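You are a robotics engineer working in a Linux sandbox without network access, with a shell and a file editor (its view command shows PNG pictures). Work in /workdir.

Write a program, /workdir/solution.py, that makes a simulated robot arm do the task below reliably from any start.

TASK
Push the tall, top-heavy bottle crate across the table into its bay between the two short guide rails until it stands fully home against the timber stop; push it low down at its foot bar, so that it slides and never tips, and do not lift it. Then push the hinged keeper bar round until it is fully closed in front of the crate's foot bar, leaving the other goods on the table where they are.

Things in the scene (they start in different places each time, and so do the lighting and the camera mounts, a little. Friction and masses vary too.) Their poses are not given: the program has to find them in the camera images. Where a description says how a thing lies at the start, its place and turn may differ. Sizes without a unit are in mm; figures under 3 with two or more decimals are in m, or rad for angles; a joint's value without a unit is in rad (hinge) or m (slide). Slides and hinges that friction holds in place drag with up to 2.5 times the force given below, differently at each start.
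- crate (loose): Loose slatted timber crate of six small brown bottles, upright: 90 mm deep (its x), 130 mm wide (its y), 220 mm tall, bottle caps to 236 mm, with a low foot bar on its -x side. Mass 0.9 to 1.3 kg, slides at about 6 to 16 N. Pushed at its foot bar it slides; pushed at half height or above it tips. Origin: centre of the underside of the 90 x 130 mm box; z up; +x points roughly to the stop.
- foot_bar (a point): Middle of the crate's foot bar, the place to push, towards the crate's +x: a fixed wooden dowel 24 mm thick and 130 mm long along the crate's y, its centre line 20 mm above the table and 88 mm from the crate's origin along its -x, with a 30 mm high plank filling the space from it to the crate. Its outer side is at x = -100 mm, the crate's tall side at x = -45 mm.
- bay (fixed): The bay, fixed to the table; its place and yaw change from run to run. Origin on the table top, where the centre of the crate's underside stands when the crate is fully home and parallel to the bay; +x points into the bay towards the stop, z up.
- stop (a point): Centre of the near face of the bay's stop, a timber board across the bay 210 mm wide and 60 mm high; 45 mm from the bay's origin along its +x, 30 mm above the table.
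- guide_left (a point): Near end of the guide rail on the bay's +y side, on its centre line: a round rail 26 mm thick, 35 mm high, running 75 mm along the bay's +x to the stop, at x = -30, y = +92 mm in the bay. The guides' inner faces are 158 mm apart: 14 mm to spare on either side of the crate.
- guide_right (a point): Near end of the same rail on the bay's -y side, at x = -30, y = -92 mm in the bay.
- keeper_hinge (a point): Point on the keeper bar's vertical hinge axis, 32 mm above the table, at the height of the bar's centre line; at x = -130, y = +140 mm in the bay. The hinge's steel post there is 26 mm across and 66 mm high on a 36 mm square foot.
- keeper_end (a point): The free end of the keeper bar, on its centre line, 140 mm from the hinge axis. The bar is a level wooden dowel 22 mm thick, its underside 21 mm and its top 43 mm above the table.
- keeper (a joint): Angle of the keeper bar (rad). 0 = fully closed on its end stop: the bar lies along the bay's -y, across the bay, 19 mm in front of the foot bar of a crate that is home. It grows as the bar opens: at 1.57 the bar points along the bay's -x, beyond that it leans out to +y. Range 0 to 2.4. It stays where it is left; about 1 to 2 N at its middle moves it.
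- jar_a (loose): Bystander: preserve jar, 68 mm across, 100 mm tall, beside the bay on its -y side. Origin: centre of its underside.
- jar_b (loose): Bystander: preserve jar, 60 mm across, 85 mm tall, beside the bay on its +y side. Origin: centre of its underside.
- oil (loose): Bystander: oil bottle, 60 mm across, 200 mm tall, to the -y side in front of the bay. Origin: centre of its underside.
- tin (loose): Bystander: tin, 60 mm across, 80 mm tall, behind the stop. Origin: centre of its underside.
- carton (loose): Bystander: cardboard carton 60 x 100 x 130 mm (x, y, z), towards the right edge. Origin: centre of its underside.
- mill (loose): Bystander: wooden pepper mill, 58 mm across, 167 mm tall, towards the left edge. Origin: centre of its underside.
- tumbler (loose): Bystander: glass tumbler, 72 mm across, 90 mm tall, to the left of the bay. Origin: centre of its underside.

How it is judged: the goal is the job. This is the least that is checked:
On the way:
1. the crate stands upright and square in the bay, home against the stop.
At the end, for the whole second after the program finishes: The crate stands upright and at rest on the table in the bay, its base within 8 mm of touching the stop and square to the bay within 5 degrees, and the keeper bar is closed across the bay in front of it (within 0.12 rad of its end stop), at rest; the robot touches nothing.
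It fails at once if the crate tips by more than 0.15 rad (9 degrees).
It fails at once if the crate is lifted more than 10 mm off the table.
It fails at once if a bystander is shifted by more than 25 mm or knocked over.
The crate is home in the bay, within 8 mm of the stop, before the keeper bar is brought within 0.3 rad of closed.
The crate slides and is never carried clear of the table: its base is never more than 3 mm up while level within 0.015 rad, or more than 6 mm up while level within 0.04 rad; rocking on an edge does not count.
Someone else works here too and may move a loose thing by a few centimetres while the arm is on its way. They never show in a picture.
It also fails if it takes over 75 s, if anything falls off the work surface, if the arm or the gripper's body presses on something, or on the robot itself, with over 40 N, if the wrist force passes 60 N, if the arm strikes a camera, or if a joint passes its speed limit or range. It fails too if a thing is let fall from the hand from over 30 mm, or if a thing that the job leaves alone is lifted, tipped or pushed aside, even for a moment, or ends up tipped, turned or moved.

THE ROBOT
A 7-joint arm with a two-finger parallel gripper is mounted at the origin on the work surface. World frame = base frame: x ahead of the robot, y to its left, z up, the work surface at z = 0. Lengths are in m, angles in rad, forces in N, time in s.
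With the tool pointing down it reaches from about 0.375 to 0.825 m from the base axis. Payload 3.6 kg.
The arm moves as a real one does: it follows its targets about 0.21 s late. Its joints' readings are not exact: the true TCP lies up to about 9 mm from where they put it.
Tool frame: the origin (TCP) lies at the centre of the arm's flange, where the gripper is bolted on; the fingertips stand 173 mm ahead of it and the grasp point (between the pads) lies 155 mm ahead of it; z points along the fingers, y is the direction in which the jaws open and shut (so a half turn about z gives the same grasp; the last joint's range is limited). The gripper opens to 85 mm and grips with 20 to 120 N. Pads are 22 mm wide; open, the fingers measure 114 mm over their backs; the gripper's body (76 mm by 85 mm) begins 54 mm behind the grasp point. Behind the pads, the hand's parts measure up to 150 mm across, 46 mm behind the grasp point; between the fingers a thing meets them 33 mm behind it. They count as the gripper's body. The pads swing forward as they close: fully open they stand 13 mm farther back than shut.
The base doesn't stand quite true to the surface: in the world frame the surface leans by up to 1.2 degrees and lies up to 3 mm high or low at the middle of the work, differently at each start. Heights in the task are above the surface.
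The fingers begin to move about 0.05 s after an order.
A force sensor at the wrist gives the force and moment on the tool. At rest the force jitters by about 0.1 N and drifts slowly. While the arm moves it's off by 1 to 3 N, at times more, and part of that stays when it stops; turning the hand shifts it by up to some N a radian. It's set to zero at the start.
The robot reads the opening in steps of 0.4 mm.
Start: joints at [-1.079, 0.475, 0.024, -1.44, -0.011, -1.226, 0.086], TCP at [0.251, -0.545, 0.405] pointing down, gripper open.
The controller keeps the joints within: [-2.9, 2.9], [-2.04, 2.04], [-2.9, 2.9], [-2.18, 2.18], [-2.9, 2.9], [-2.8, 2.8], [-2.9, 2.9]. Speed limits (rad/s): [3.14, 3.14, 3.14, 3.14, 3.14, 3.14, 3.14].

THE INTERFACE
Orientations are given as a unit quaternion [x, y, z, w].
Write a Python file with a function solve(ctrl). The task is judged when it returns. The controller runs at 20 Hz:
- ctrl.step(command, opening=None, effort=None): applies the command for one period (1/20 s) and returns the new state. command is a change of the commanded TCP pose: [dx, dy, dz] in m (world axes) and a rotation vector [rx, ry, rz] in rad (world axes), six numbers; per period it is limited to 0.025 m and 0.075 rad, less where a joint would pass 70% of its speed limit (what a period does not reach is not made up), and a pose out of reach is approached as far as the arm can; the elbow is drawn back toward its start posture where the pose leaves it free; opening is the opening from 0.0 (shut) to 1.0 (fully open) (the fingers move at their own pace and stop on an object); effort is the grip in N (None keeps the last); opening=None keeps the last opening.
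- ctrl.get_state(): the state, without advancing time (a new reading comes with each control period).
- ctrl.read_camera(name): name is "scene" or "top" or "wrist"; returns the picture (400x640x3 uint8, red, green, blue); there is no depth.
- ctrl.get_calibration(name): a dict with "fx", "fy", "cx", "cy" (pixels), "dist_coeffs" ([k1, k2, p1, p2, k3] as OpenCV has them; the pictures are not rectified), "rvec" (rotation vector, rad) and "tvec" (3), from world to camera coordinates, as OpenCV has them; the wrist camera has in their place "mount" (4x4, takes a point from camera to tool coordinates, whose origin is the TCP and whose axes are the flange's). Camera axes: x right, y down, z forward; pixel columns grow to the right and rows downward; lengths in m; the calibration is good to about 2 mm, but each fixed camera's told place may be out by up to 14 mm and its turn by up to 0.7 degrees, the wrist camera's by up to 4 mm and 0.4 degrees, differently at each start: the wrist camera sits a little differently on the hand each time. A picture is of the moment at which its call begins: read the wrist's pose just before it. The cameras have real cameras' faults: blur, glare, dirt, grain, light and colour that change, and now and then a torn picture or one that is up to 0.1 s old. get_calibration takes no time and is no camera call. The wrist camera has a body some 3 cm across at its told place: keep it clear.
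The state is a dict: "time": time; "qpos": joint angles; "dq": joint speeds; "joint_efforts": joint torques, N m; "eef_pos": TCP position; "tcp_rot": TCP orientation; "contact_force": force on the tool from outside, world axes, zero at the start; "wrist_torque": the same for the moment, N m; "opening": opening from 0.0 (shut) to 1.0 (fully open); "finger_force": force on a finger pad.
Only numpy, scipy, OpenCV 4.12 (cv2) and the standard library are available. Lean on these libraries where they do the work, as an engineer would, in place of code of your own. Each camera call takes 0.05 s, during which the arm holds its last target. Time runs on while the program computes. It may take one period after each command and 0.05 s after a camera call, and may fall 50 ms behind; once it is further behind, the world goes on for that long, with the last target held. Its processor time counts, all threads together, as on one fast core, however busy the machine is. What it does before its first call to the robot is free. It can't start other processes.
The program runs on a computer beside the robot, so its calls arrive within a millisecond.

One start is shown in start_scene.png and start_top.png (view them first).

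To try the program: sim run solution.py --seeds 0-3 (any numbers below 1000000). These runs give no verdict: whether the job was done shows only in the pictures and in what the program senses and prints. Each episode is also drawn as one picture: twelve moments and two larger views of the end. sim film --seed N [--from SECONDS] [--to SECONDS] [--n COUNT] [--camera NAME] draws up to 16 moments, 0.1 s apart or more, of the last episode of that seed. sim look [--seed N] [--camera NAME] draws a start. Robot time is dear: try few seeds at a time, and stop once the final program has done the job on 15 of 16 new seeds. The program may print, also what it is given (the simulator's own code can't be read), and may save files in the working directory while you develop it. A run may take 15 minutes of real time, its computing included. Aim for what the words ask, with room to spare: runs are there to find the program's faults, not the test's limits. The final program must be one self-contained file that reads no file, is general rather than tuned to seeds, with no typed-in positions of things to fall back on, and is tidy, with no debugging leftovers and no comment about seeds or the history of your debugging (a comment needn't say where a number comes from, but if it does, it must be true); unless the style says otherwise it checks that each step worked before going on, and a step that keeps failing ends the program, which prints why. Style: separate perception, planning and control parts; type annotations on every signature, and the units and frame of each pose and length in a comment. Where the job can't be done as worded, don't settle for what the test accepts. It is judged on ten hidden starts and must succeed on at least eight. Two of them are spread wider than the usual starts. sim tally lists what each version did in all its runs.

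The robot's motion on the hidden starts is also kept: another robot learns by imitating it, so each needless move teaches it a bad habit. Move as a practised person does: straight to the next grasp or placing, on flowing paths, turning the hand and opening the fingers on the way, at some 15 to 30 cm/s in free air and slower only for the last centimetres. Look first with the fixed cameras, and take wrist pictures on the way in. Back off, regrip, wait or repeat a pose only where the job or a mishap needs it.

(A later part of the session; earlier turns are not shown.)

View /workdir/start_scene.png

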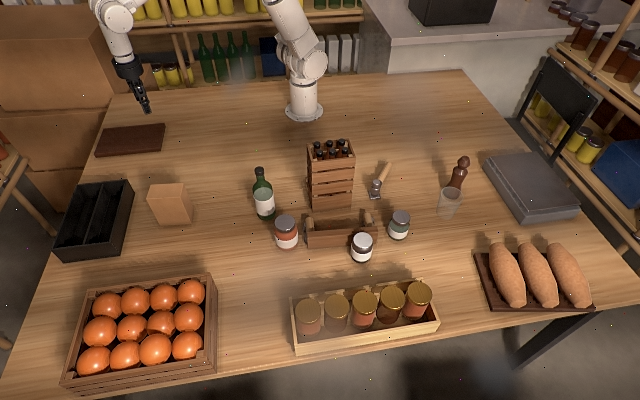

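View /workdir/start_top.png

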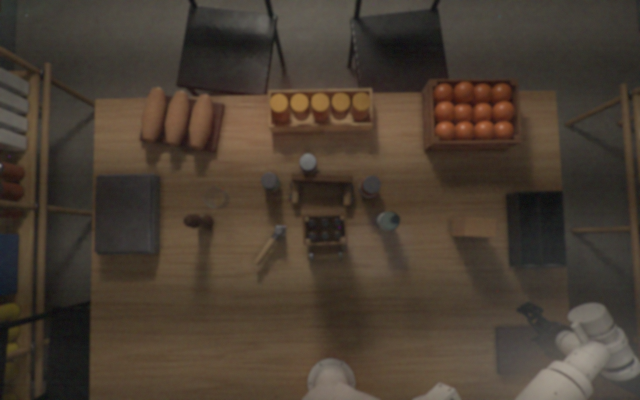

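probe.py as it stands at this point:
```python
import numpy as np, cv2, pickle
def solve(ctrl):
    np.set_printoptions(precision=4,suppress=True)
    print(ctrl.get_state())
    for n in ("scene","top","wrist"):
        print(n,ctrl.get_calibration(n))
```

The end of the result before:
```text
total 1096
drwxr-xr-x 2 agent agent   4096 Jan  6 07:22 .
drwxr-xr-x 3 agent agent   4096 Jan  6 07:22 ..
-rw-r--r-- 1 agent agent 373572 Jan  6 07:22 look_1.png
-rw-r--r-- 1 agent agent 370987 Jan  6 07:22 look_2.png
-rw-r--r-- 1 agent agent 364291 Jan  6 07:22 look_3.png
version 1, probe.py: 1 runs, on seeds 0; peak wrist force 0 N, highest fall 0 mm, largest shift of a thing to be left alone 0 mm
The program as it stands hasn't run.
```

```bash
cd /workdir; mkdir -p d; cat > probe.py <<'E'
import numpy as np, cv2, pickle, os, time
from scipy.spatial.transform import Rotation as R
def solve(ctrl):
    log={'cal':{n:ctrl.get_calibration(n) for n in ("scene","top","wrist")},'img':[],'st':[]}
    def snap(n):
        s=ctrl.get_state(); log['img'].append((n,s,ctrl.read_camera(n)))
    for n in ("scene","top","scene","top","wrist"): snap(n)
    s=ctrl.get_state(); p=s['eef_pos'].copy(); r=R.from_quat(s['tcp_rot'])
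    def go(p1,yaw,lean,T):
        nonlocal p,r
        r1=R.from_euler('z',yaw)*R.from_euler('y',-lean)*R.from_euler('x',np.pi)
        p0,r0=p.copy(),r; rv=(r1*r0.inv()).as_rotvec(); n=int(T*20)
        for i in range(1,n+1):
            u=i/n;u=u*u*(3-2*u)
            pn=p0+u*(np.array(p1)-p0); rn=R.from_rotvec(u*rv)*r0
            log['st'].append(ctrl.step(np.r_[pn-p,(rn*r.inv()).as_rotvec()])); p,r=pn,rn
        for i in range(8): log['st'].append(ctrl.step(np.zeros(6)))
        s=log['st'][-1]; print(p1,s['eef_pos'].round(4),s['qpos'].round(2))
        snap('wrist')
    go([.36,-.25,.47],-.3,.35,2)
    go([.36,-.08,.47],0,.45,1)
    go([.33,0,.38],0,.35,1)
    go([.29,0,.30],0,.35,1)
    snap('scene');snap('top')
    pickle.dump(log,open('d/p%d.pkl'%len(os.listdir('d')),'wb'))
E
sim run probe.py --seeds 0; ls d pics
```

```text
seed 0: ran (8.45 s)
  peaks (forces smoothed over 0.04 s; joint_speed as a share of its limit): {'wrist_N': 1.97, 'joint_speed': 0.68}
  printed:
    [0.36, -0.25, 0.47] [ 0.3565 -0.2517  0.4698] [-0.66  0.01  0.12 -1.89  0.1  -0.9  -0.27]
    [0.36, -0.08, 0.47] [ 0.3569 -0.0815  0.4704] [-0.31 -0.17  0.16 -2.06  0.13 -0.8  -0.2 ]
    [0.33, 0, 0.38] [ 0.3315 -0.0146  0.3963] [ 0.87 -0.07 -0.66 -2.18 -0.18 -0.66  0.33]
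    [0.29, 0, 0.3] [ 0.2983 -0.0166  0.3206] [ 1.12  0.67 -1.47 -2.18  1.14 -0.82 -1.  ]
seed 0 drawn, picture: /workdir/pics/film_2_0.png
1 run
d:
p0.pkl

pics:
film_2_0.png
look_1.png
look_2.png
look_3.png
```

```bash
cd /workdir; cat > v.py <<'E'
import pickle,sys,cv2,numpy as np
L=pickle.load(open(sys.argv[1],'rb'))
w=[i for n,s,i in L['img'] if n=='wrist'][1:]
cv2.imwrite('a.png',np.vstack([np.hstack(w[:2]),np.hstack(w[2:4])])[...,::-1])
sc=L['img'][0][2][120:280,230:430]; tp=L['img'][1][2][140:300,230:430]
f=lambda i:cv2.resize(i,None,fx=4,fy=4,interpolation=cv2.INTER_CUBIC)
cv2.imwrite('b.png',np.hstack([f(sc),cv2.convertScaleAbs(f(tp),alpha=2)])[...,::-1])
E
python3 v.py d/p0.pkl
cat > kin.py <<'E'
import pickle,numpy as np
from scipy.spatial.transform import Rotation as R
from scipy.optimize import least_squares
L=pickle.load(open('d/p0.pkl','rb'))
Q=np.array([s['qpos'] for s in L['st']]);P=np.array([s['eef_pos'] for s in L['st']]);RR=R.from_quat([s['tcp_rot'] for s in L['st']])
import itertools
for sg in itertools.product([1,-1],repeat=6):
    sg=(1,)+sg
    r=R.identity(len(Q)); Rs=[]
    for k,a in enumerate('zyzyzyz'):
        r=r*R.from_euler(a,sg[k]*Q[:,k:k+1]); Rs.append(r)
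    d=r.inv()*RR; sp=(d*d.mean().inv()).magnitude().max()
    if sp<.02:
        print(sg,sp,d.mean().as_rotvec())
        A=np.stack([np.tile([0,0,1.],(len(Q),1)),Rs[1].apply([0,0,1]),Rs[3].apply([0,0,1]),Rs[5].apply([0,0,1])],-1).reshape(-1,4)
        x,res,*_=np.linalg.lstsq(A,P.ravel()); print(x,np.abs(A@x-P.ravel()).max())
E
python3 kin.py
```

View /workdir/a.png

View /workdir/b.png

View /workdir/pics/film_2_0.png

```text
(1, 1, 1, -1, 1, -1, 1) 5.518931743234682e-16 [9.20307259e-18 0.00000000e+00 3.14118408e+00]
[ 0.19858731  0.37167099  0.45123117 -0.05277958] 0.10034342748231463
```

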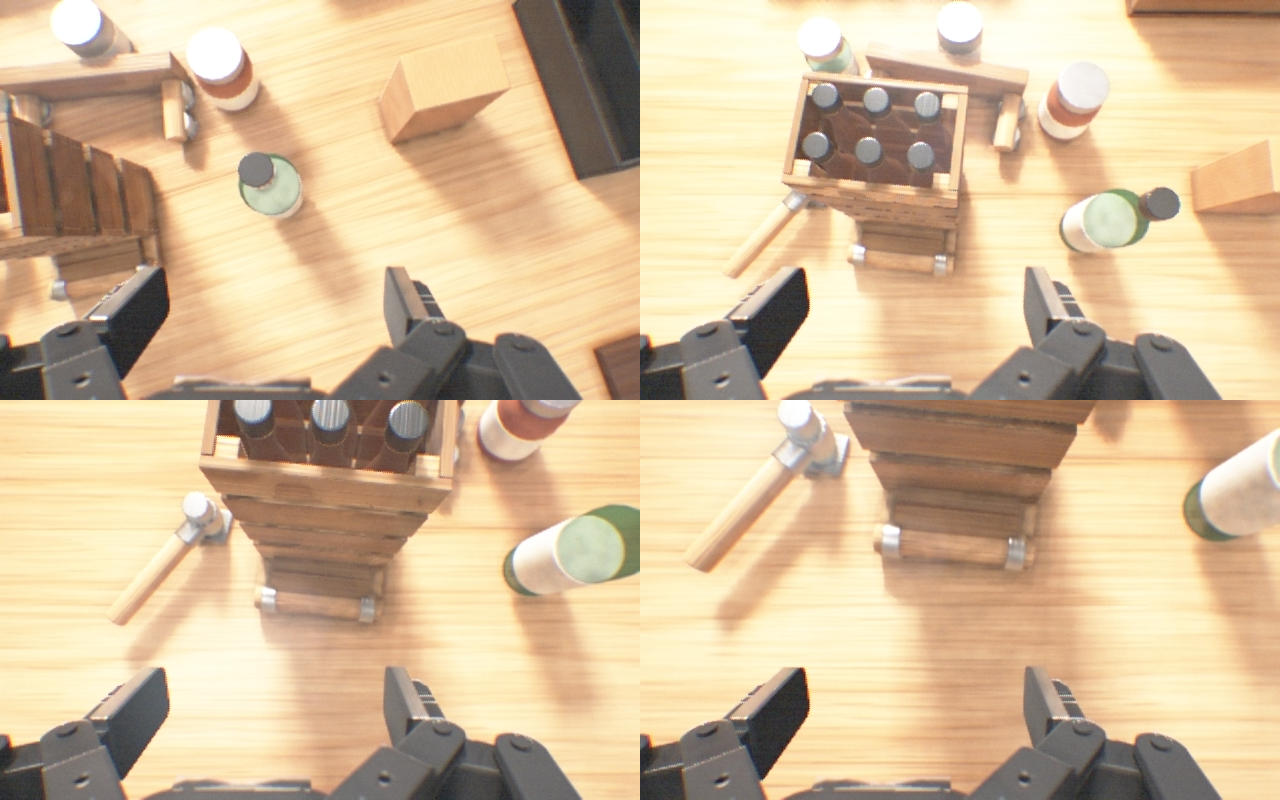

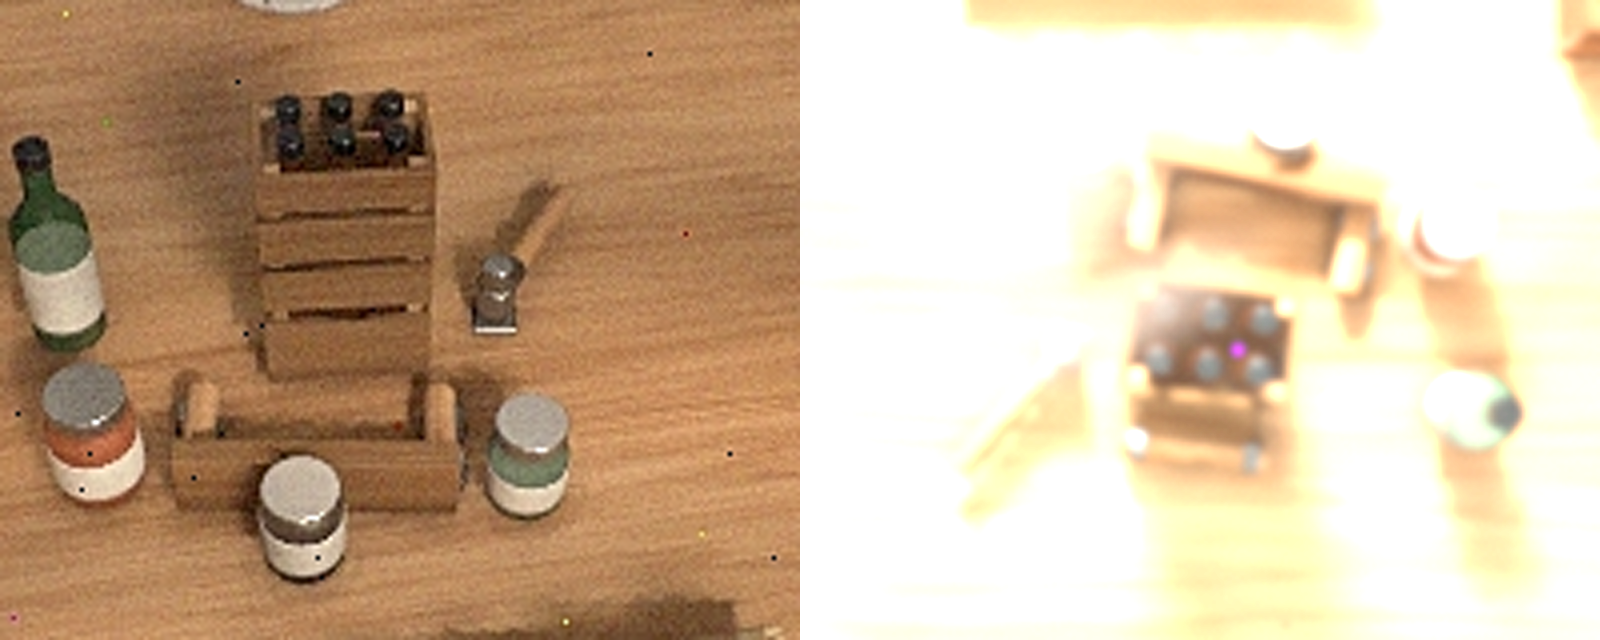

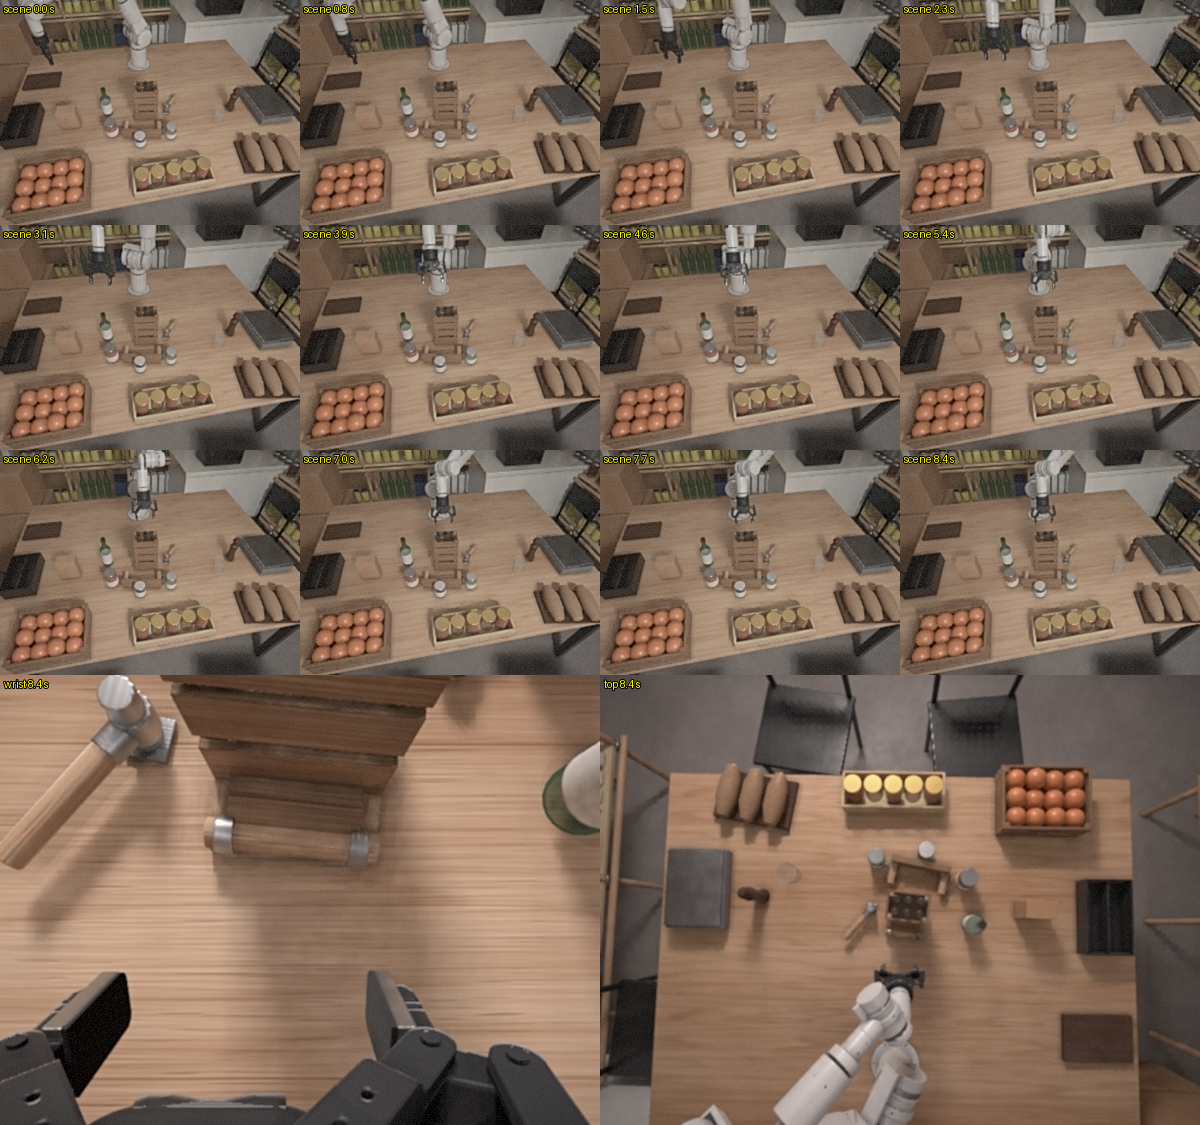

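```bash
cd /workdir; cat > kin.py <<'E'
import pickle,numpy as np
from scipy.spatial.transform import Rotation as R
np.set_printoptions(precision=4,suppress=True)
L=pickle.load(open('d/p0.pkl','rb'))
Q=np.array([s['qpos'] for s in L['st']]);P=np.array([s['eef_pos'] for s in L['st']])
sg=(1,1,1,-1,1,-1,1)
r=R.identity(len(Q)); Rs=[r]
for k,a in enumerate('zyzyzyz'):
    r=r*R.from_euler(a,sg[k]*Q[:,k:k+1]); Rs.append(r)
cols=[(0,2),(1,0),(1,1),(2,0),(2,2),(3,0),(3,1),(4,0),(4,2),(5,0),(5,1),(6,0),(6,2),(7,0),(7,1)]
A=np.stack([Rs[i].as_matrix()[:,:,j] for i,j in cols],-1).reshape(len(Q)*3,-1)
x,res,*_=np.linalg.lstsq(A,P.ravel()); print(list(zip(cols,x.round(4))),np.abs(A@x-P.ravel()).max())
E
python3 kin.py
```

```text
[((0, 2), np.float64(0.2478)), ((1, 0), np.float64(-0.0)), ((1, 1), np.float64(0.0709)), ((2, 0), np.float64(-0.0)), ((2, 2), np.float64(0.4887)), ((3, 0), np.float64(0.0)), ((3, 1), np.float64(-0.0607)), ((4, 0), np.float64(0.0)), ((4, 2), np.float64(0.396)), ((5, 0), np.float64(0.0)), ((5, 1), np.float64(-0.0558)), ((6, 0), np.float64(-0.0)), ((6, 2), np.float64(0.1431)), ((7, 0), np.float64(0.0)), ((7, 1), np.float64(0.0))] 8.881784197001252e-16
```

```bash
cd /workdir; cat > probe.py <<'E'
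import numpy as np, cv2, pickle, os, time
from scipy.spatial.transform import Rotation as R
def solve(ctrl):
    log={'cal':{n:ctrl.get_calibration(n) for n in ("scene","top","wrist")},'img':[],'st':[]}
    def snap(n):
        s=ctrl.get_state(); log['img'].append((n,s,ctrl.read_camera(n)))
    for n in ("scene","top","scene","top","wrist"): snap(n)
    s=ctrl.get_state(); p=s['eef_pos'].copy(); r=R.from_quat(s['tcp_rot'])
    def go(p1,yaw,lean,T,roll=0):
        nonlocal p,r
        r1=R.from_euler('x',roll)*R.from_euler('y',-lean)*R.from_euler('z',yaw)*R.from_euler('x',np.pi)
        p0,r0=p.copy(),r; rv=(r1*r0.inv()).as_rotvec(); n=int(T*20)
        for i in range(1,n+1):
            u=i/n;u=u*u*(3-2*u)
            pn=p0+u*(np.array(p1)-p0); rn=R.from_rotvec(u*rv)*r0
            c=np.r_[pn-p,(rn*r.inv()).as_rotvec()]
            log['st'].append(dict(ctrl.step(c),cmd=c)); p,r=pn,rn
        for i in range(10): log['st'].append(dict(ctrl.step(np.zeros(6)),cmd=np.zeros(6)))
        s=log['st'][-1]; print(p1,s['eef_pos'].round(4),(R.from_quat(s['tcp_rot'])*r.inv()).as_rotvec().round(3),s['qpos'].round(2),s['contact_force'].round(1))
        snap('wrist')
    go([.55,-.2,.47],-1.0,.0,2,.3)
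    go([.62,-.05,.47],0,.1,1.5)
    go([.70,-.03,.44],0,.0,1.)
    go([.55,.15,.45],-1.,0,1.5)
    go([.40,-.1,.45],-2.4,.2,2)
    go([.39,0,.36],-3.14,0,1.5)
    go([.39,0,.27],-3.14,0,1)
    go([.39,0,.20],-3.14,0,1)
    snap('scene');snap('top')
    go([.37,0,.20],-3.4,0,1)
    go([.37,0,.20],-2.9,0,1)
    pickle.dump(log,open('d/p1.pkl','wb'))
E
sim run probe.py --seeds 0
mkdir -p f; cat > fixed.py <<'E'
import pickle, os, time
def solve(ctrl):
    log={'cal':{n:ctrl.get_calibration(n) for n in ("scene","top","wrist")},'img':[]}
    for n in ("scene","top","scene","top","wrist"):
        s=ctrl.get_state(); log['img'].append((n,s,ctrl.read_camera(n)))
    n='f/%d.pkl'%(time.time_ns()//1000); print(n)
    pickle.dump(log,open(n,'wb'))
E
sim run fixed.py --seeds 1-16 | grep -E "^seed.*ran|f/"
```

```text
seed 0: ran (20.65 s)
  peaks (forces smoothed over 0.04 s; joint_speed as a share of its limit): {'wrist_N': 1.48, 'joint_speed': 0.48}
  printed:
    [0.55, -0.2, 0.47] [ 0.5467 -0.2018  0.4701] [-0.003  0.001 -0.007] [-0.5   0.41  0.23 -1.34  0.2  -1.48  0.7 ] [-0.8  0.1  1.5]
    [0.62, -0.05, 0.47] [ 0.6162 -0.0519  0.4691] [-0.002  0.001 -0.006] [-0.19  0.41  0.27 -1.37 -0.12 -1.27  0.09] [-6.1 -2.3 -0.8]
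    [0.7, -0.03, 0.44] [ 0.6968 -0.0317  0.4404] [-0.002 -0.003 -0.006] [-0.1   0.63  0.23 -1.08 -0.14 -1.44  0.11] [-5.9 -2.  -0.2]
    [0.55, 0.15, 0.45] [0.5473 0.1478 0.45  ] [-0.003 -0.    -0.008] [ 0.36  0.39 -0.03 -1.45  0.01 -1.3   1.34] [-0.9 -0.   0.2]
    [0.4, -0.1, 0.45] [ 0.3975 -0.0993  0.4501] [ 0.001  0.003 -0.001] [ 0.16  0.07 -0.32 -1.87  0.06 -1.    2.22] [ 5.2 -4.9  1. ]
    [0.39, 0, 0.36] [ 0.3869 -0.005   0.3618] [ 0.002 -0.001  0.015] [ 0.81  0.39 -0.89 -1.91  0.36 -1.    2.89] [ 4.1 -9.3  0. ]
    [0.39, 0, 0.27] [ 0.3872 -0.0046  0.2721] [ 0.002 -0.001  0.014] [ 0.67  0.52 -0.75 -2.02  0.5  -0.79  2.75] [ 3.7 -9.3  0.1]
    [0.39, 0, 0.2] [ 0.3872 -0.0046  0.202 ] [ 0.002 -0.001  0.014] [ 0.55  0.62 -0.62 -2.07  0.61 -0.63  2.64] [ 3.9 -8.8  0. ]
    [0.37, 0, 0.2] [ 0.3673 -0.0046  0.2018] [ 0.001 -0.002  0.014] [ 0.61  0.64 -0.7  -2.11  0.7  -0.64  2.81] [  2.6 -10.7  -0.4]
    [0.37, 0, 0.2] [ 0.3672 -0.0046  0.2017] [ 0.002 -0.     0.014] [ 0.54  0.58 -0.58 -2.13  0.58 -0.59  2.43] [ 4.5 -7.9 -0.1]
seed 0 drawn, picture: /workdir/pics/film_3_0.png
1 run
seed 1: ran (1.55 s)
    f/1799220445237418.pkl
seed 2: ran (1.55 s)
    f/1799220444773625.pkl
seed 3: ran (1.55 s)
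    f/1799220444744905.pkl
seed 4: ran (1.55 s)
    f/1799220448126725.pkl
seed 5: ran (1.55 s)
    f/1799220463104466.pkl
seed 6: ran (1.55 s)
    f/1799220463877819.pkl
seed 7: ran (1.55 s)
    f/1799220464642481.pkl
seed 8: ran (1.55 s)
    f/1799220467492871.pkl
seed 9: ran (1.55 s)
    f/1799220481941463.pkl
seed 10: ran (1.55 s)
    f/1799220482022670.pkl
seed 11: ran (1.55 s)
    f/1799220483422746.pkl
seed 12: ran (1.55 s)
    f/1799220486015603.pkl
seed 13: ran (1.55 s)
    f/1799220501534907.pkl
seed 14: ran (1.55 s)
    f/1799220500573135.pkl
seed 15: ran (1.55 s)
    f/1799220502575295.pkl
seed 16: ran (1.55 s)
    f/1799220504558315.pkl
```

```bash
cd /workdir; i=1; for f in 1799220445237418 1799220444773625 1799220444744905 1799220448126725 1799220463104466 1799220463877819 1799220464642481 1799220467492871 1799220481941463 1799220482022670 1799220483422746 1799220486015603 1799220501534907 1799220500573135 1799220502575295 1799220504558315; do mv f/$f.pkl f/$i.pkl; i=$((i+1)); done; cp d/p0.pkl f/0.pkl
cat > v.py <<'E'
import pickle,sys,cv2,numpy as np
L=pickle.load(open('d/p1.pkl','rb'))
w=[i for n,s,i in L['img'] if n=='wrist'][1:]
cv2.imwrite('a.png',np.vstack([np.hstack(w[k:k+2]) for k in (0,2,4,6)])[...,::-1])
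for k,(nm,sl) in enumerate((('b',np.s_[110:290,220:440]),('c',np.s_[130:310,220:440]))):
    T=[cv2.resize(pickle.load(open(f'f/{i}.pkl','rb'))['img'][k][2][sl],None,fx=2,fy=2,interpolation=cv2.INTER_CUBIC) for i in range(1,17)]
    cv2.imwrite(nm+'.png',np.vstack([np.hstack(T[j:j+4]) for j in range(0,16,4)])[...,::-1])
E
python3 v.py
```

View /workdir/a.png

View /workdir/b.png

View /workdir/c.png

View /workdir/pics/film_3_0.png

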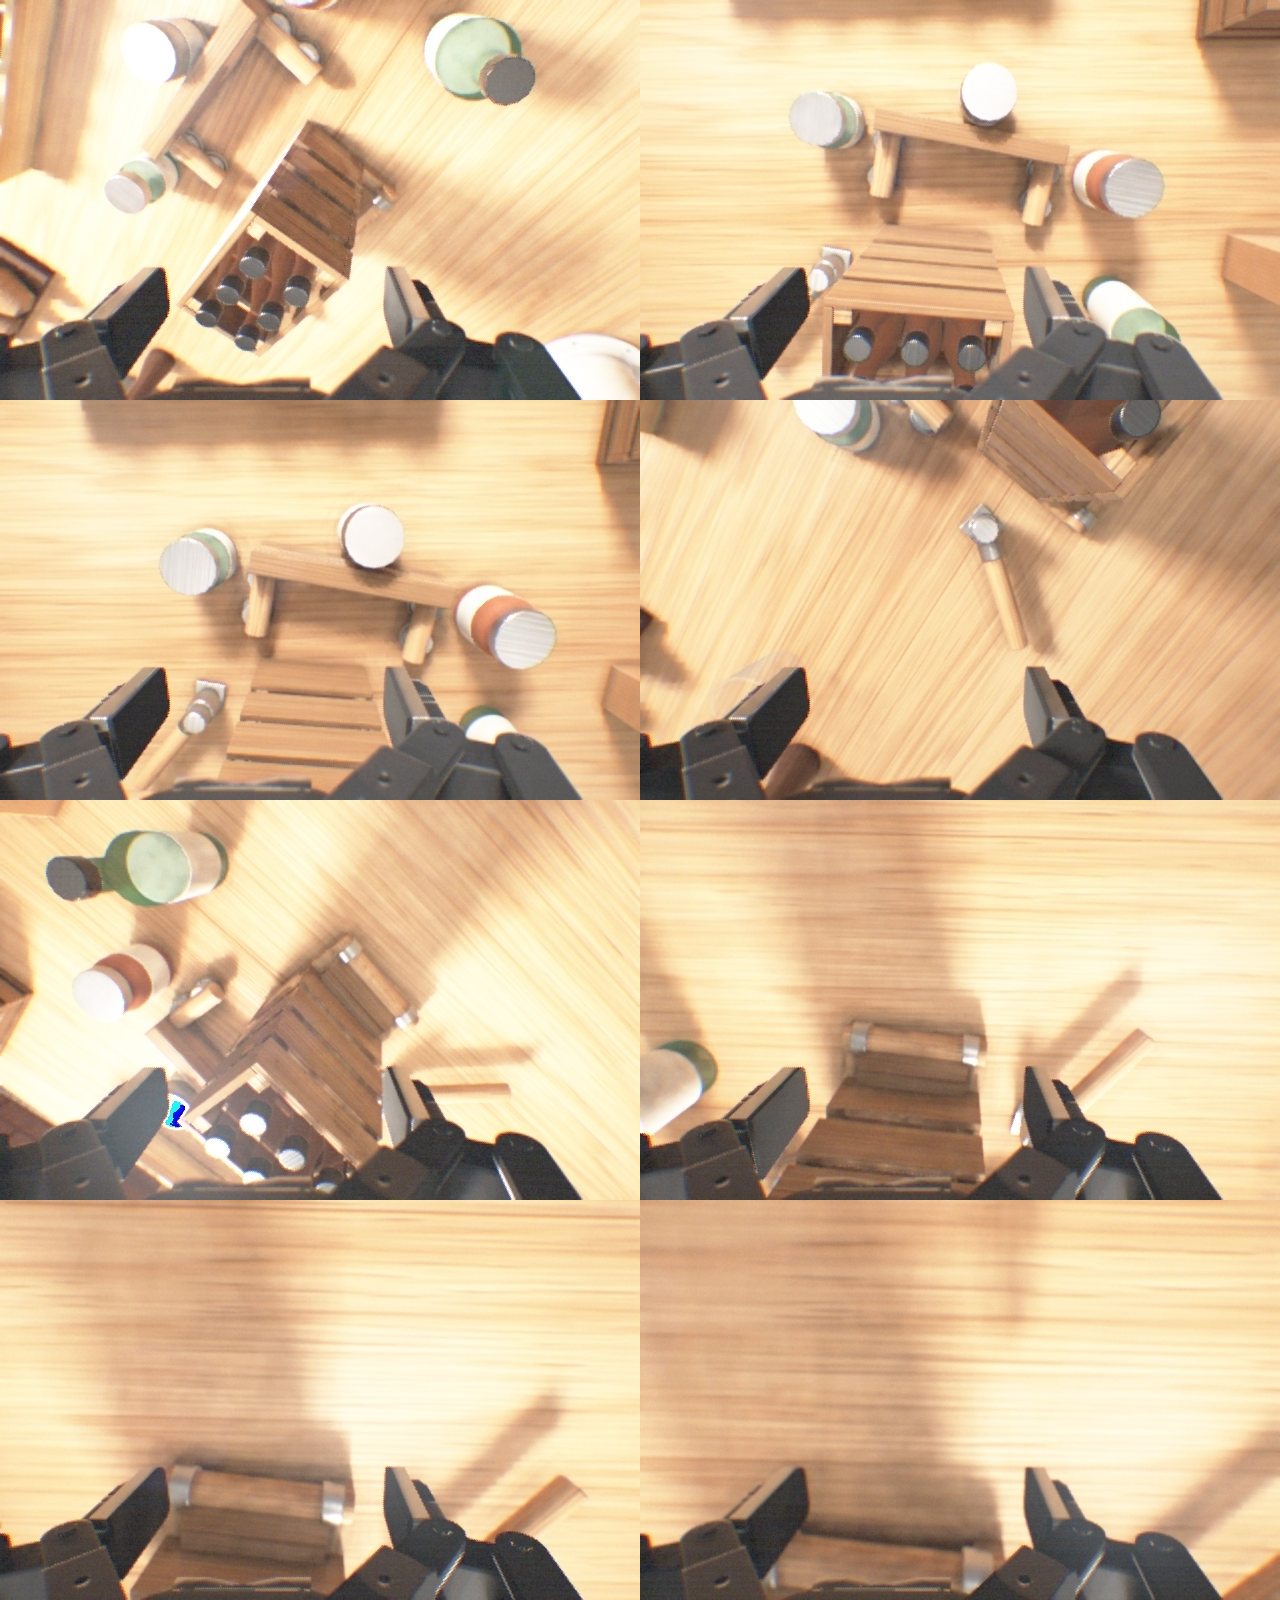

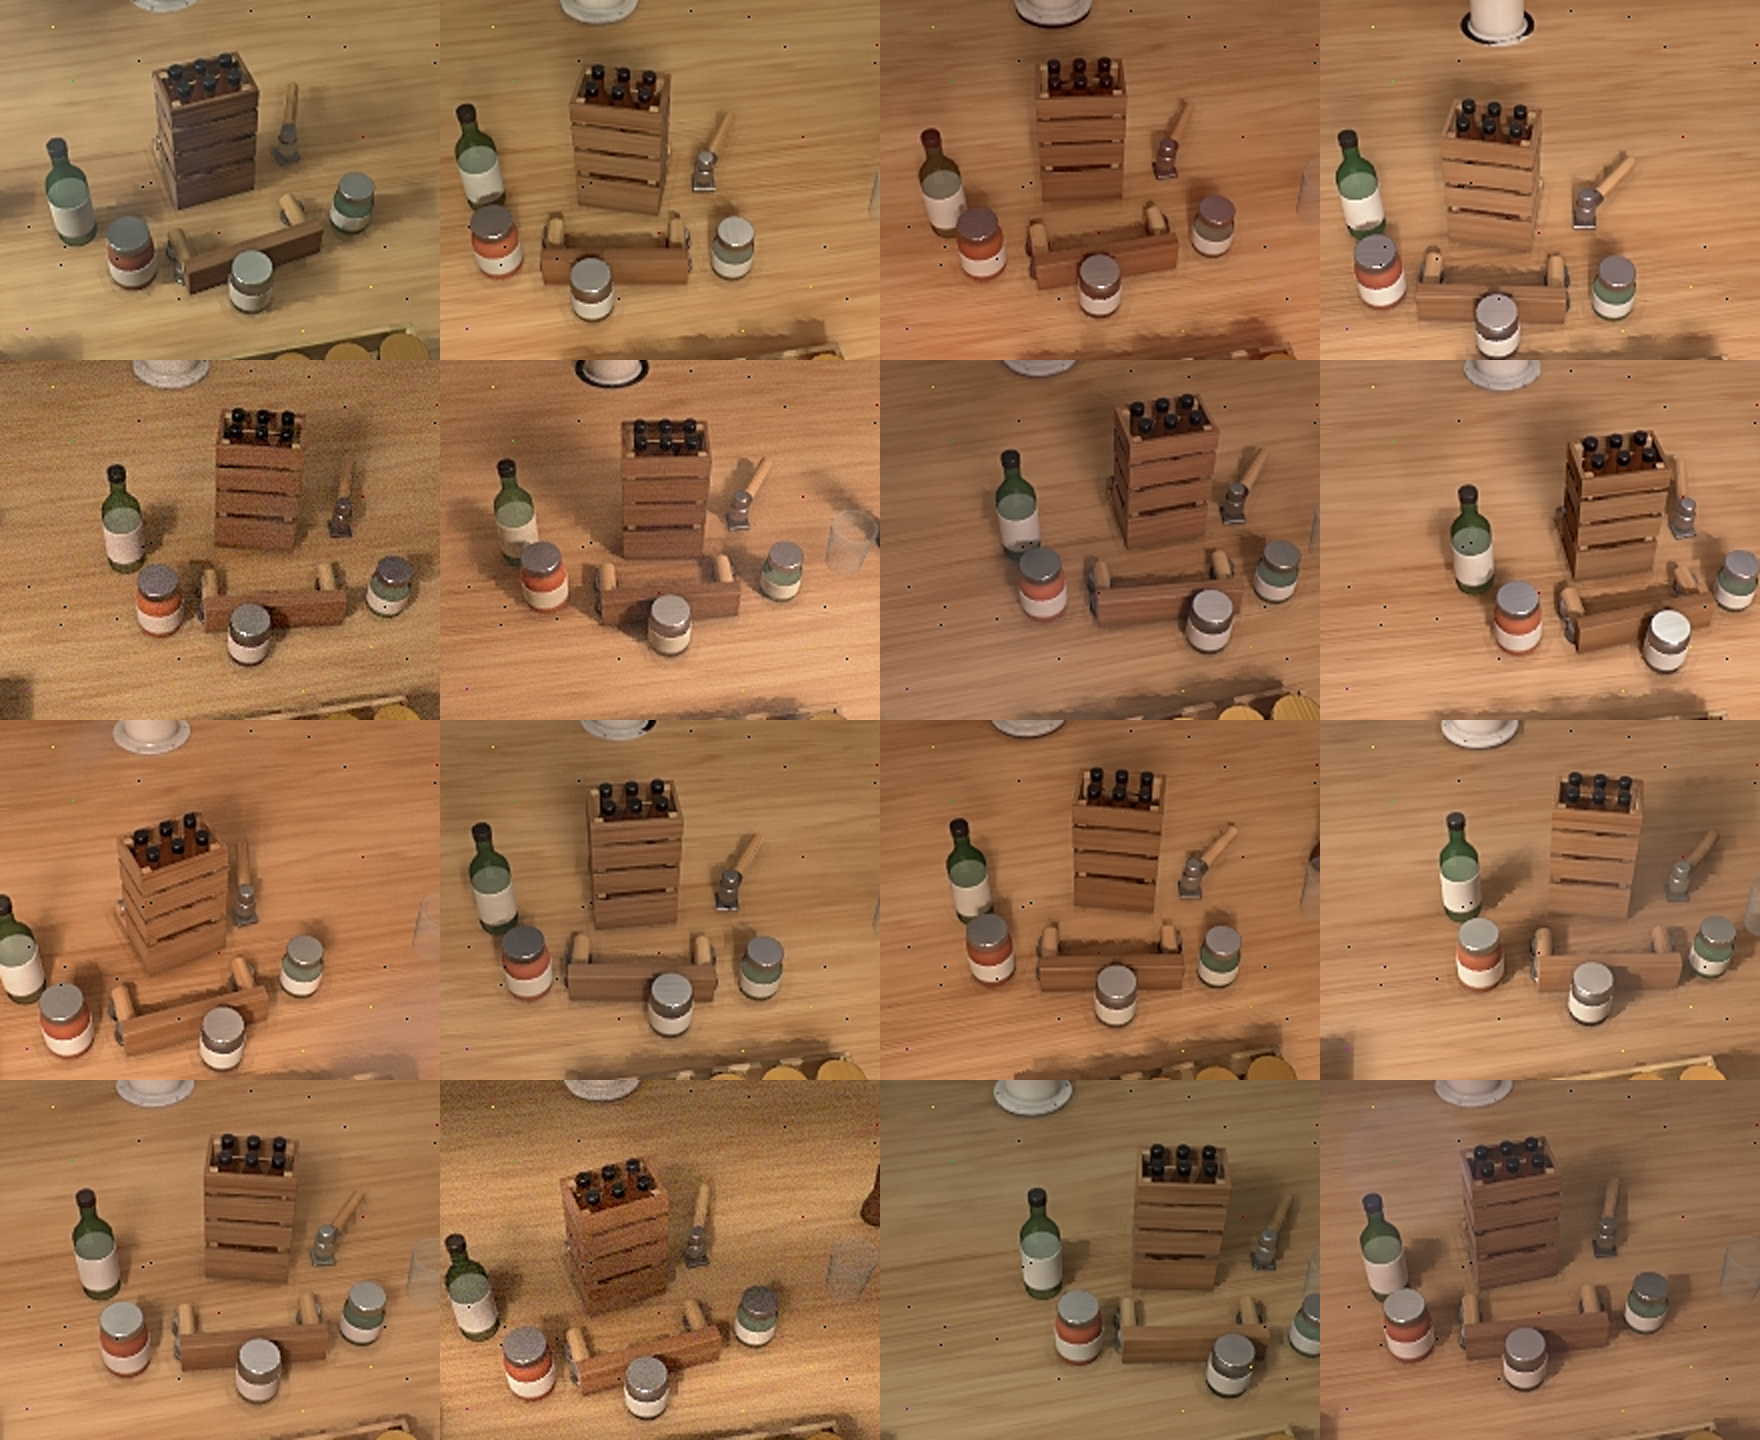

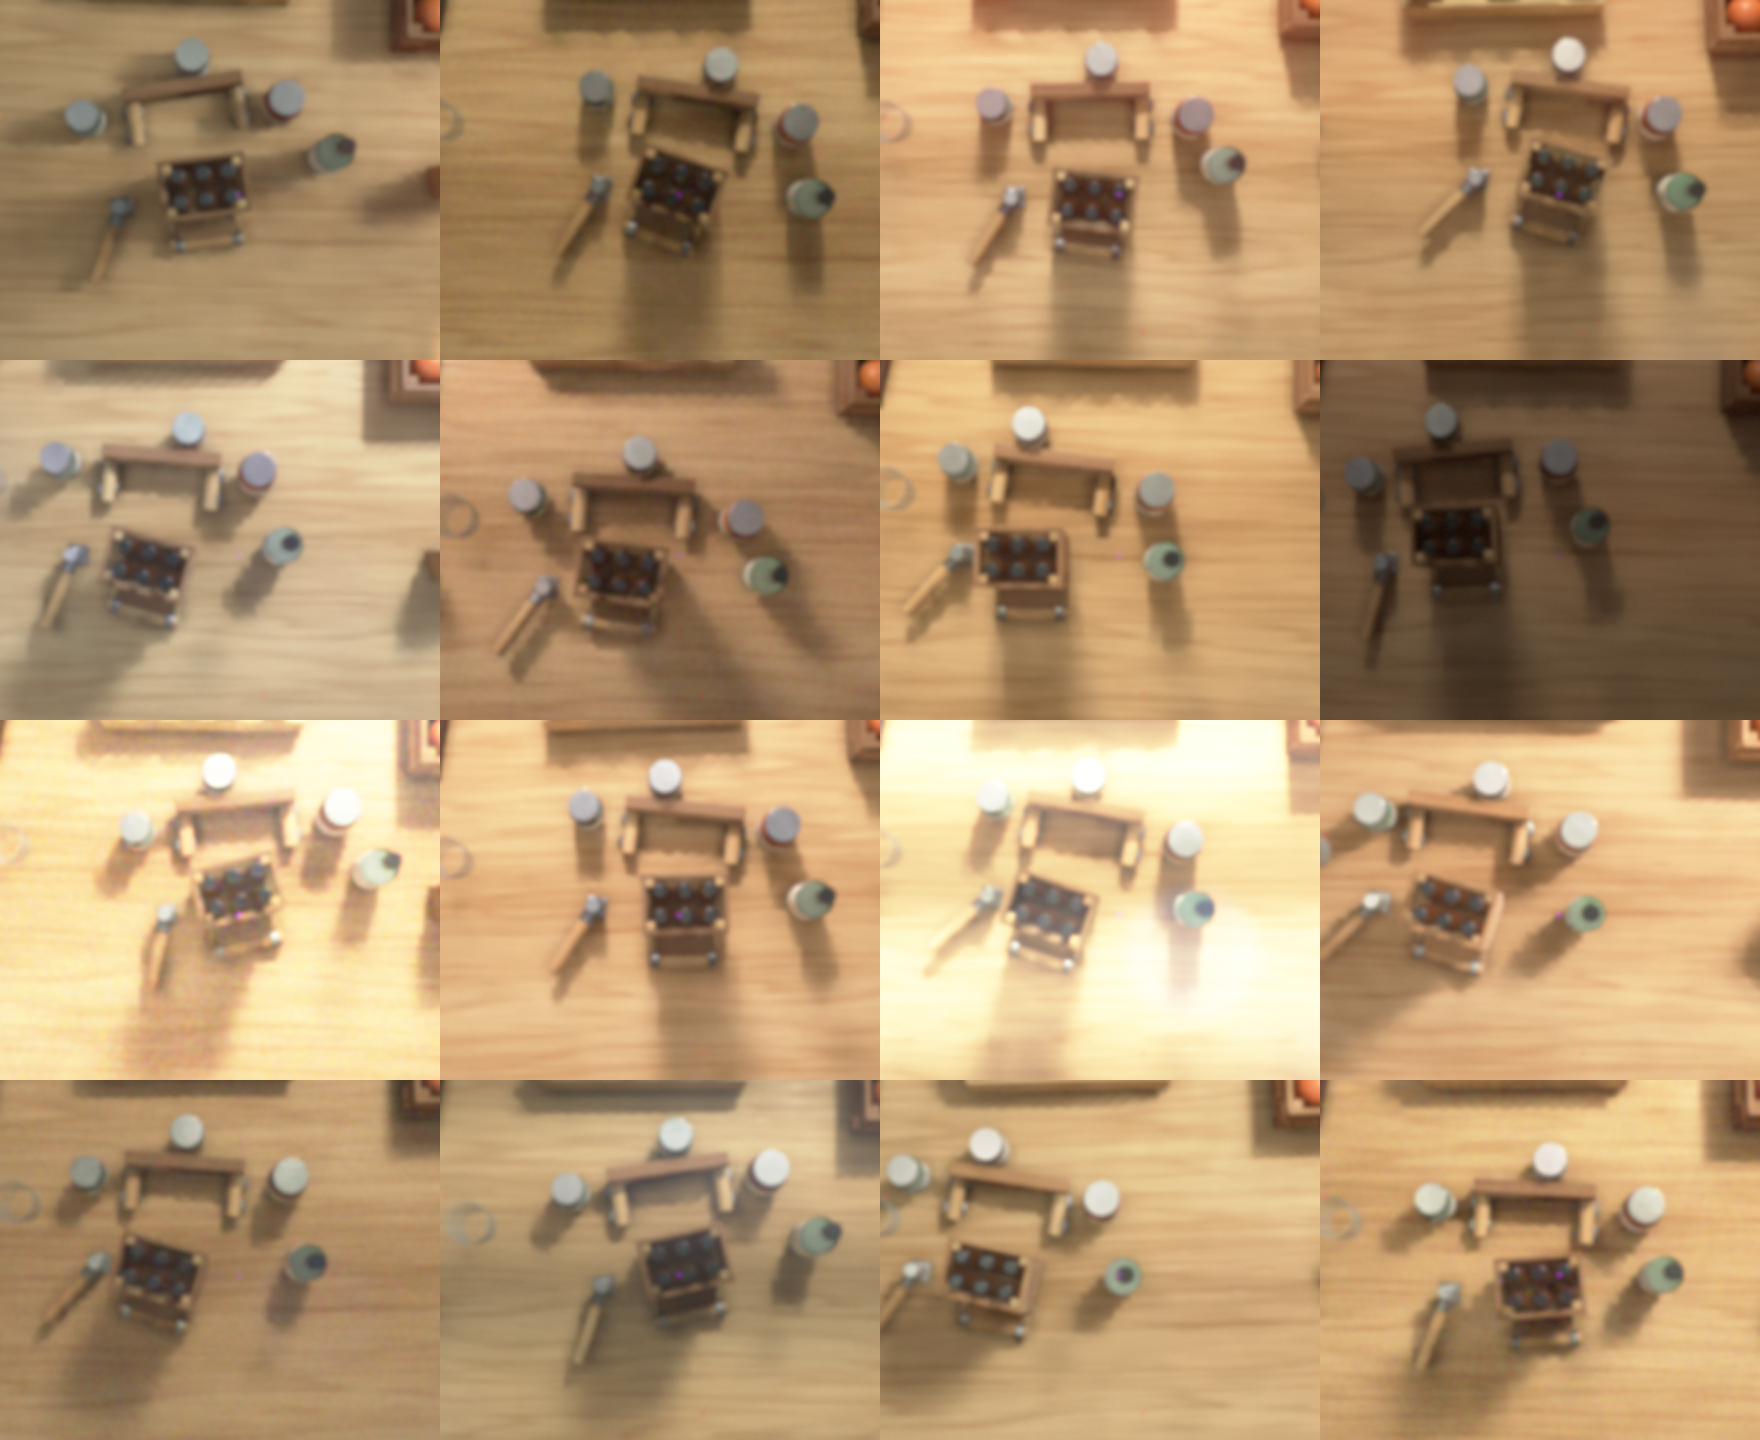

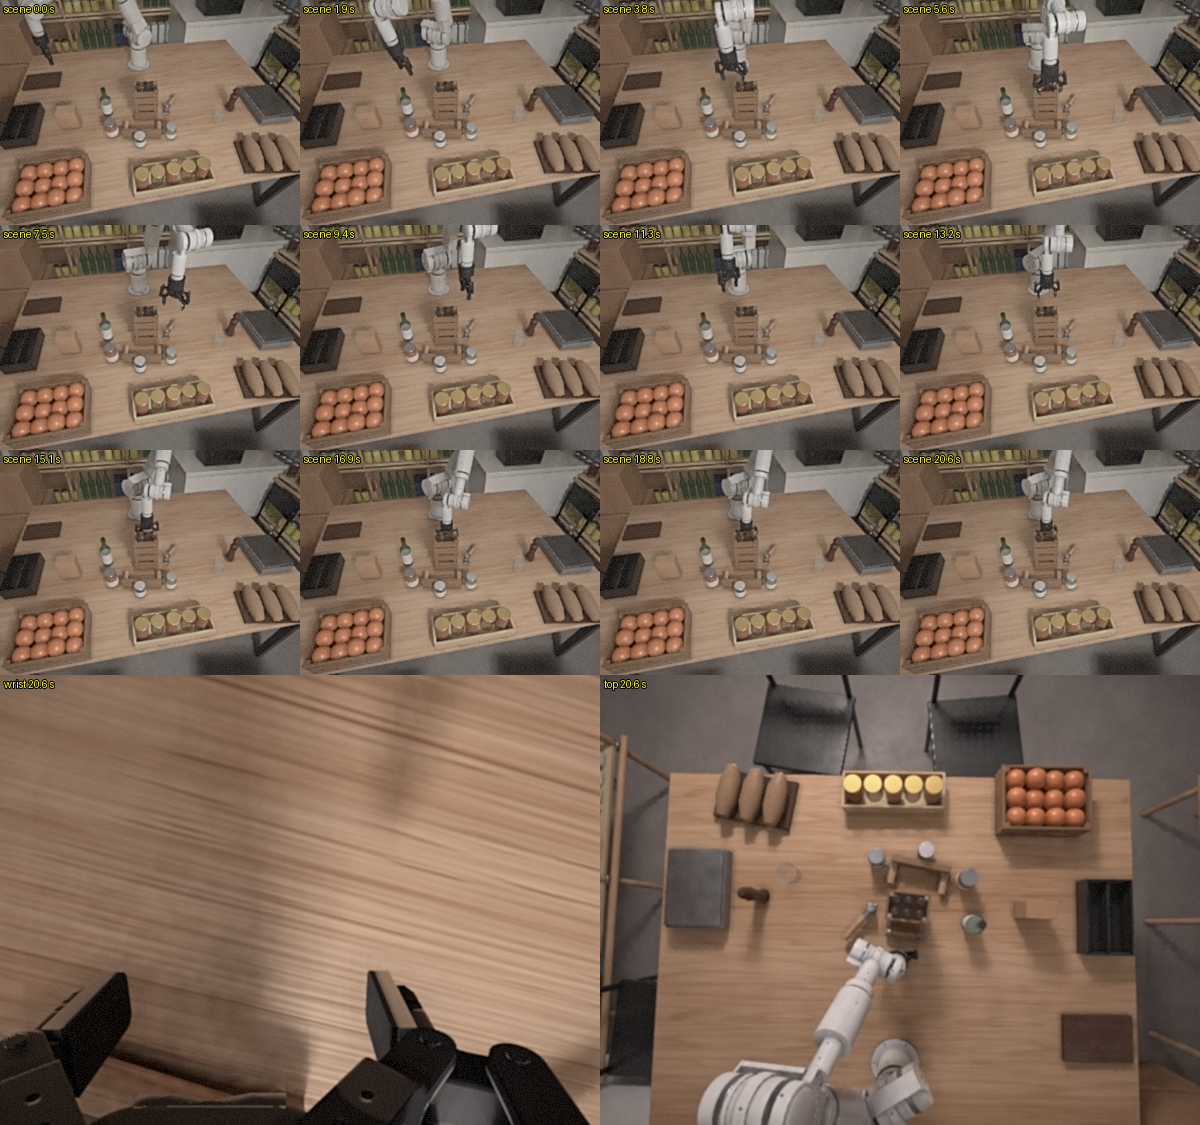

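```bash
cd /workdir; cat > v.py <<'E'
import pickle,sys,cv2,numpy as np
from scipy.spatial.transform import Rotation as R
def cam(L,k):
    n,s,im=[e for e in L['img'] if e[0]=='wrist'][k]; c=L['cal']['wrist']
    T=np.eye(4);T[:3,:3]=R.from_quat(s['tcp_rot']).as_matrix();T[:3,3]=s['eef_pos']
    return im,np.linalg.inv(T@c['mount']),np.array([[c['fx'],0,c['cx']],[0,c['fy'],c['cy']],[0,0,1]]),c['dist_coeffs']
def rect(C,z,x0,y0,half=.11,res=.0004):
    im,T,K,D=C; g=np.arange(half,-half,-res); X,Y=np.meshgrid(g+x0,g+y0,indexing='ij')
    P=np.stack([X,Y,0*X+z],-1).reshape(-1,3)@T[:3,:3].T+T[:3,3]
    uv=cv2.projectPoints(P,np.zeros(3),np.zeros(3),K,D)[0].reshape(*X.shape,2).astype('f4')
    return cv2.remap(im,uv,None,cv2.INTER_CUBIC)
A=pickle.load(open('d/p0.pkl','rb'));B=pickle.load(open('d/p1.pkl','rb'))
T=[rect(cam(A,2),.22,.53,.03),rect(cam(A,2),.236,.53,.03),rect(cam(A,4),.02,.47,.03),
rect(cam(B,3),.06,.70,.0,.1375,.0005),rect(cam(B,2),.022,.70,0,.1375,.0005),rect(cam(B,4),.032,.52,.18)]
T=[t[:550,:550] for t in T]
cv2.imwrite('a.png',np.vstack([np.hstack(T[:3]),np.hstack(T[3:])])[...,::-1])
for n in('scene','top'):
    c=A['cal'][n];print(-R.from_rotvec(c['rvec']).inv().apply(c['tvec']))
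# step response
st=B['st'];c=np.cumsum([s['cmd'][:3] for s in st],0);p=np.array([s['eef_pos'] for s in st])
print([round(s['time'],2) for s in st[:3]], [round(e[1]['time'],2) for e in B['img'][:5]])
print(np.c_[c[:50,1],p[:50,1]-B['img'][0][1]['eef_pos'][1]].round(4).T)
E
python3 v.py
```

View /workdir/a.png

```text
[ 1.32285898 -0.17144411  0.90306265]
[ 0.50401144 -0.02344852  1.22055509]
[0.3, 0.35, 0.4] [0.0, 0.05, 0.1, 0.15, 0.2]
[[6.000e-04 2.500e-03 5.500e-03 9.600e-03 1.480e-02 2.090e-02 2.790e-02
  3.570e-02 4.430e-02 5.370e-02 6.360e-02 7.420e-02 8.530e-02 9.680e-02
  1.087e-01 1.209e-01 1.334e-01 1.461e-01 1.589e-01 1.718e-01 1.846e-01
  1.974e-01 2.101e-01 2.226e-01 2.348e-01 2.467e-01 2.583e-01 2.693e-01
  2.799e-01 2.899e-01 2.992e-01 3.078e-01 3.156e-01 3.227e-01 3.288e-01
  3.339e-01 3.380e-01 3.410e-01 3.429e-01 3.435e-01 3.435e-01 3.435e-01
  3.435e-01 3.435e-01 3.435e-01 3.435e-01 3.435e-01 3.435e-01 3.435e-01
  3.435e-01]
 [0.000e+00 0.000e+00 0.000e+00 2.000e-04 6.000e-04 1.400e-03 3.100e-03
  7.100e-03 1.300e-02 2.000e-02 2.780e-02 3.610e-02 4.530e-02 5.470e-02
  6.440e-02 7.460e-02 8.520e-02 9.610e-02 1.075e-01 1.193e-01 1.314e-01
  1.440e-01 1.571e-01 1.706e-01 1.841e-01 1.978e-01 2.115e-01 2.238e-01
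  2.359e-01 2.480e-01 2.596e-01 2.707e-01 2.813e-01 2.912e-01 3.005e-01
  3.091e-01 3.168e-01 3.231e-01 3.283e-01 3.325e-01 3.357e-01 3.380e-01
  3.394e-01 3.405e-01 3.414e-01 3.419e-01 3.419e-01 3.418e-01 3.418e-01
  3.418e-01]]
```

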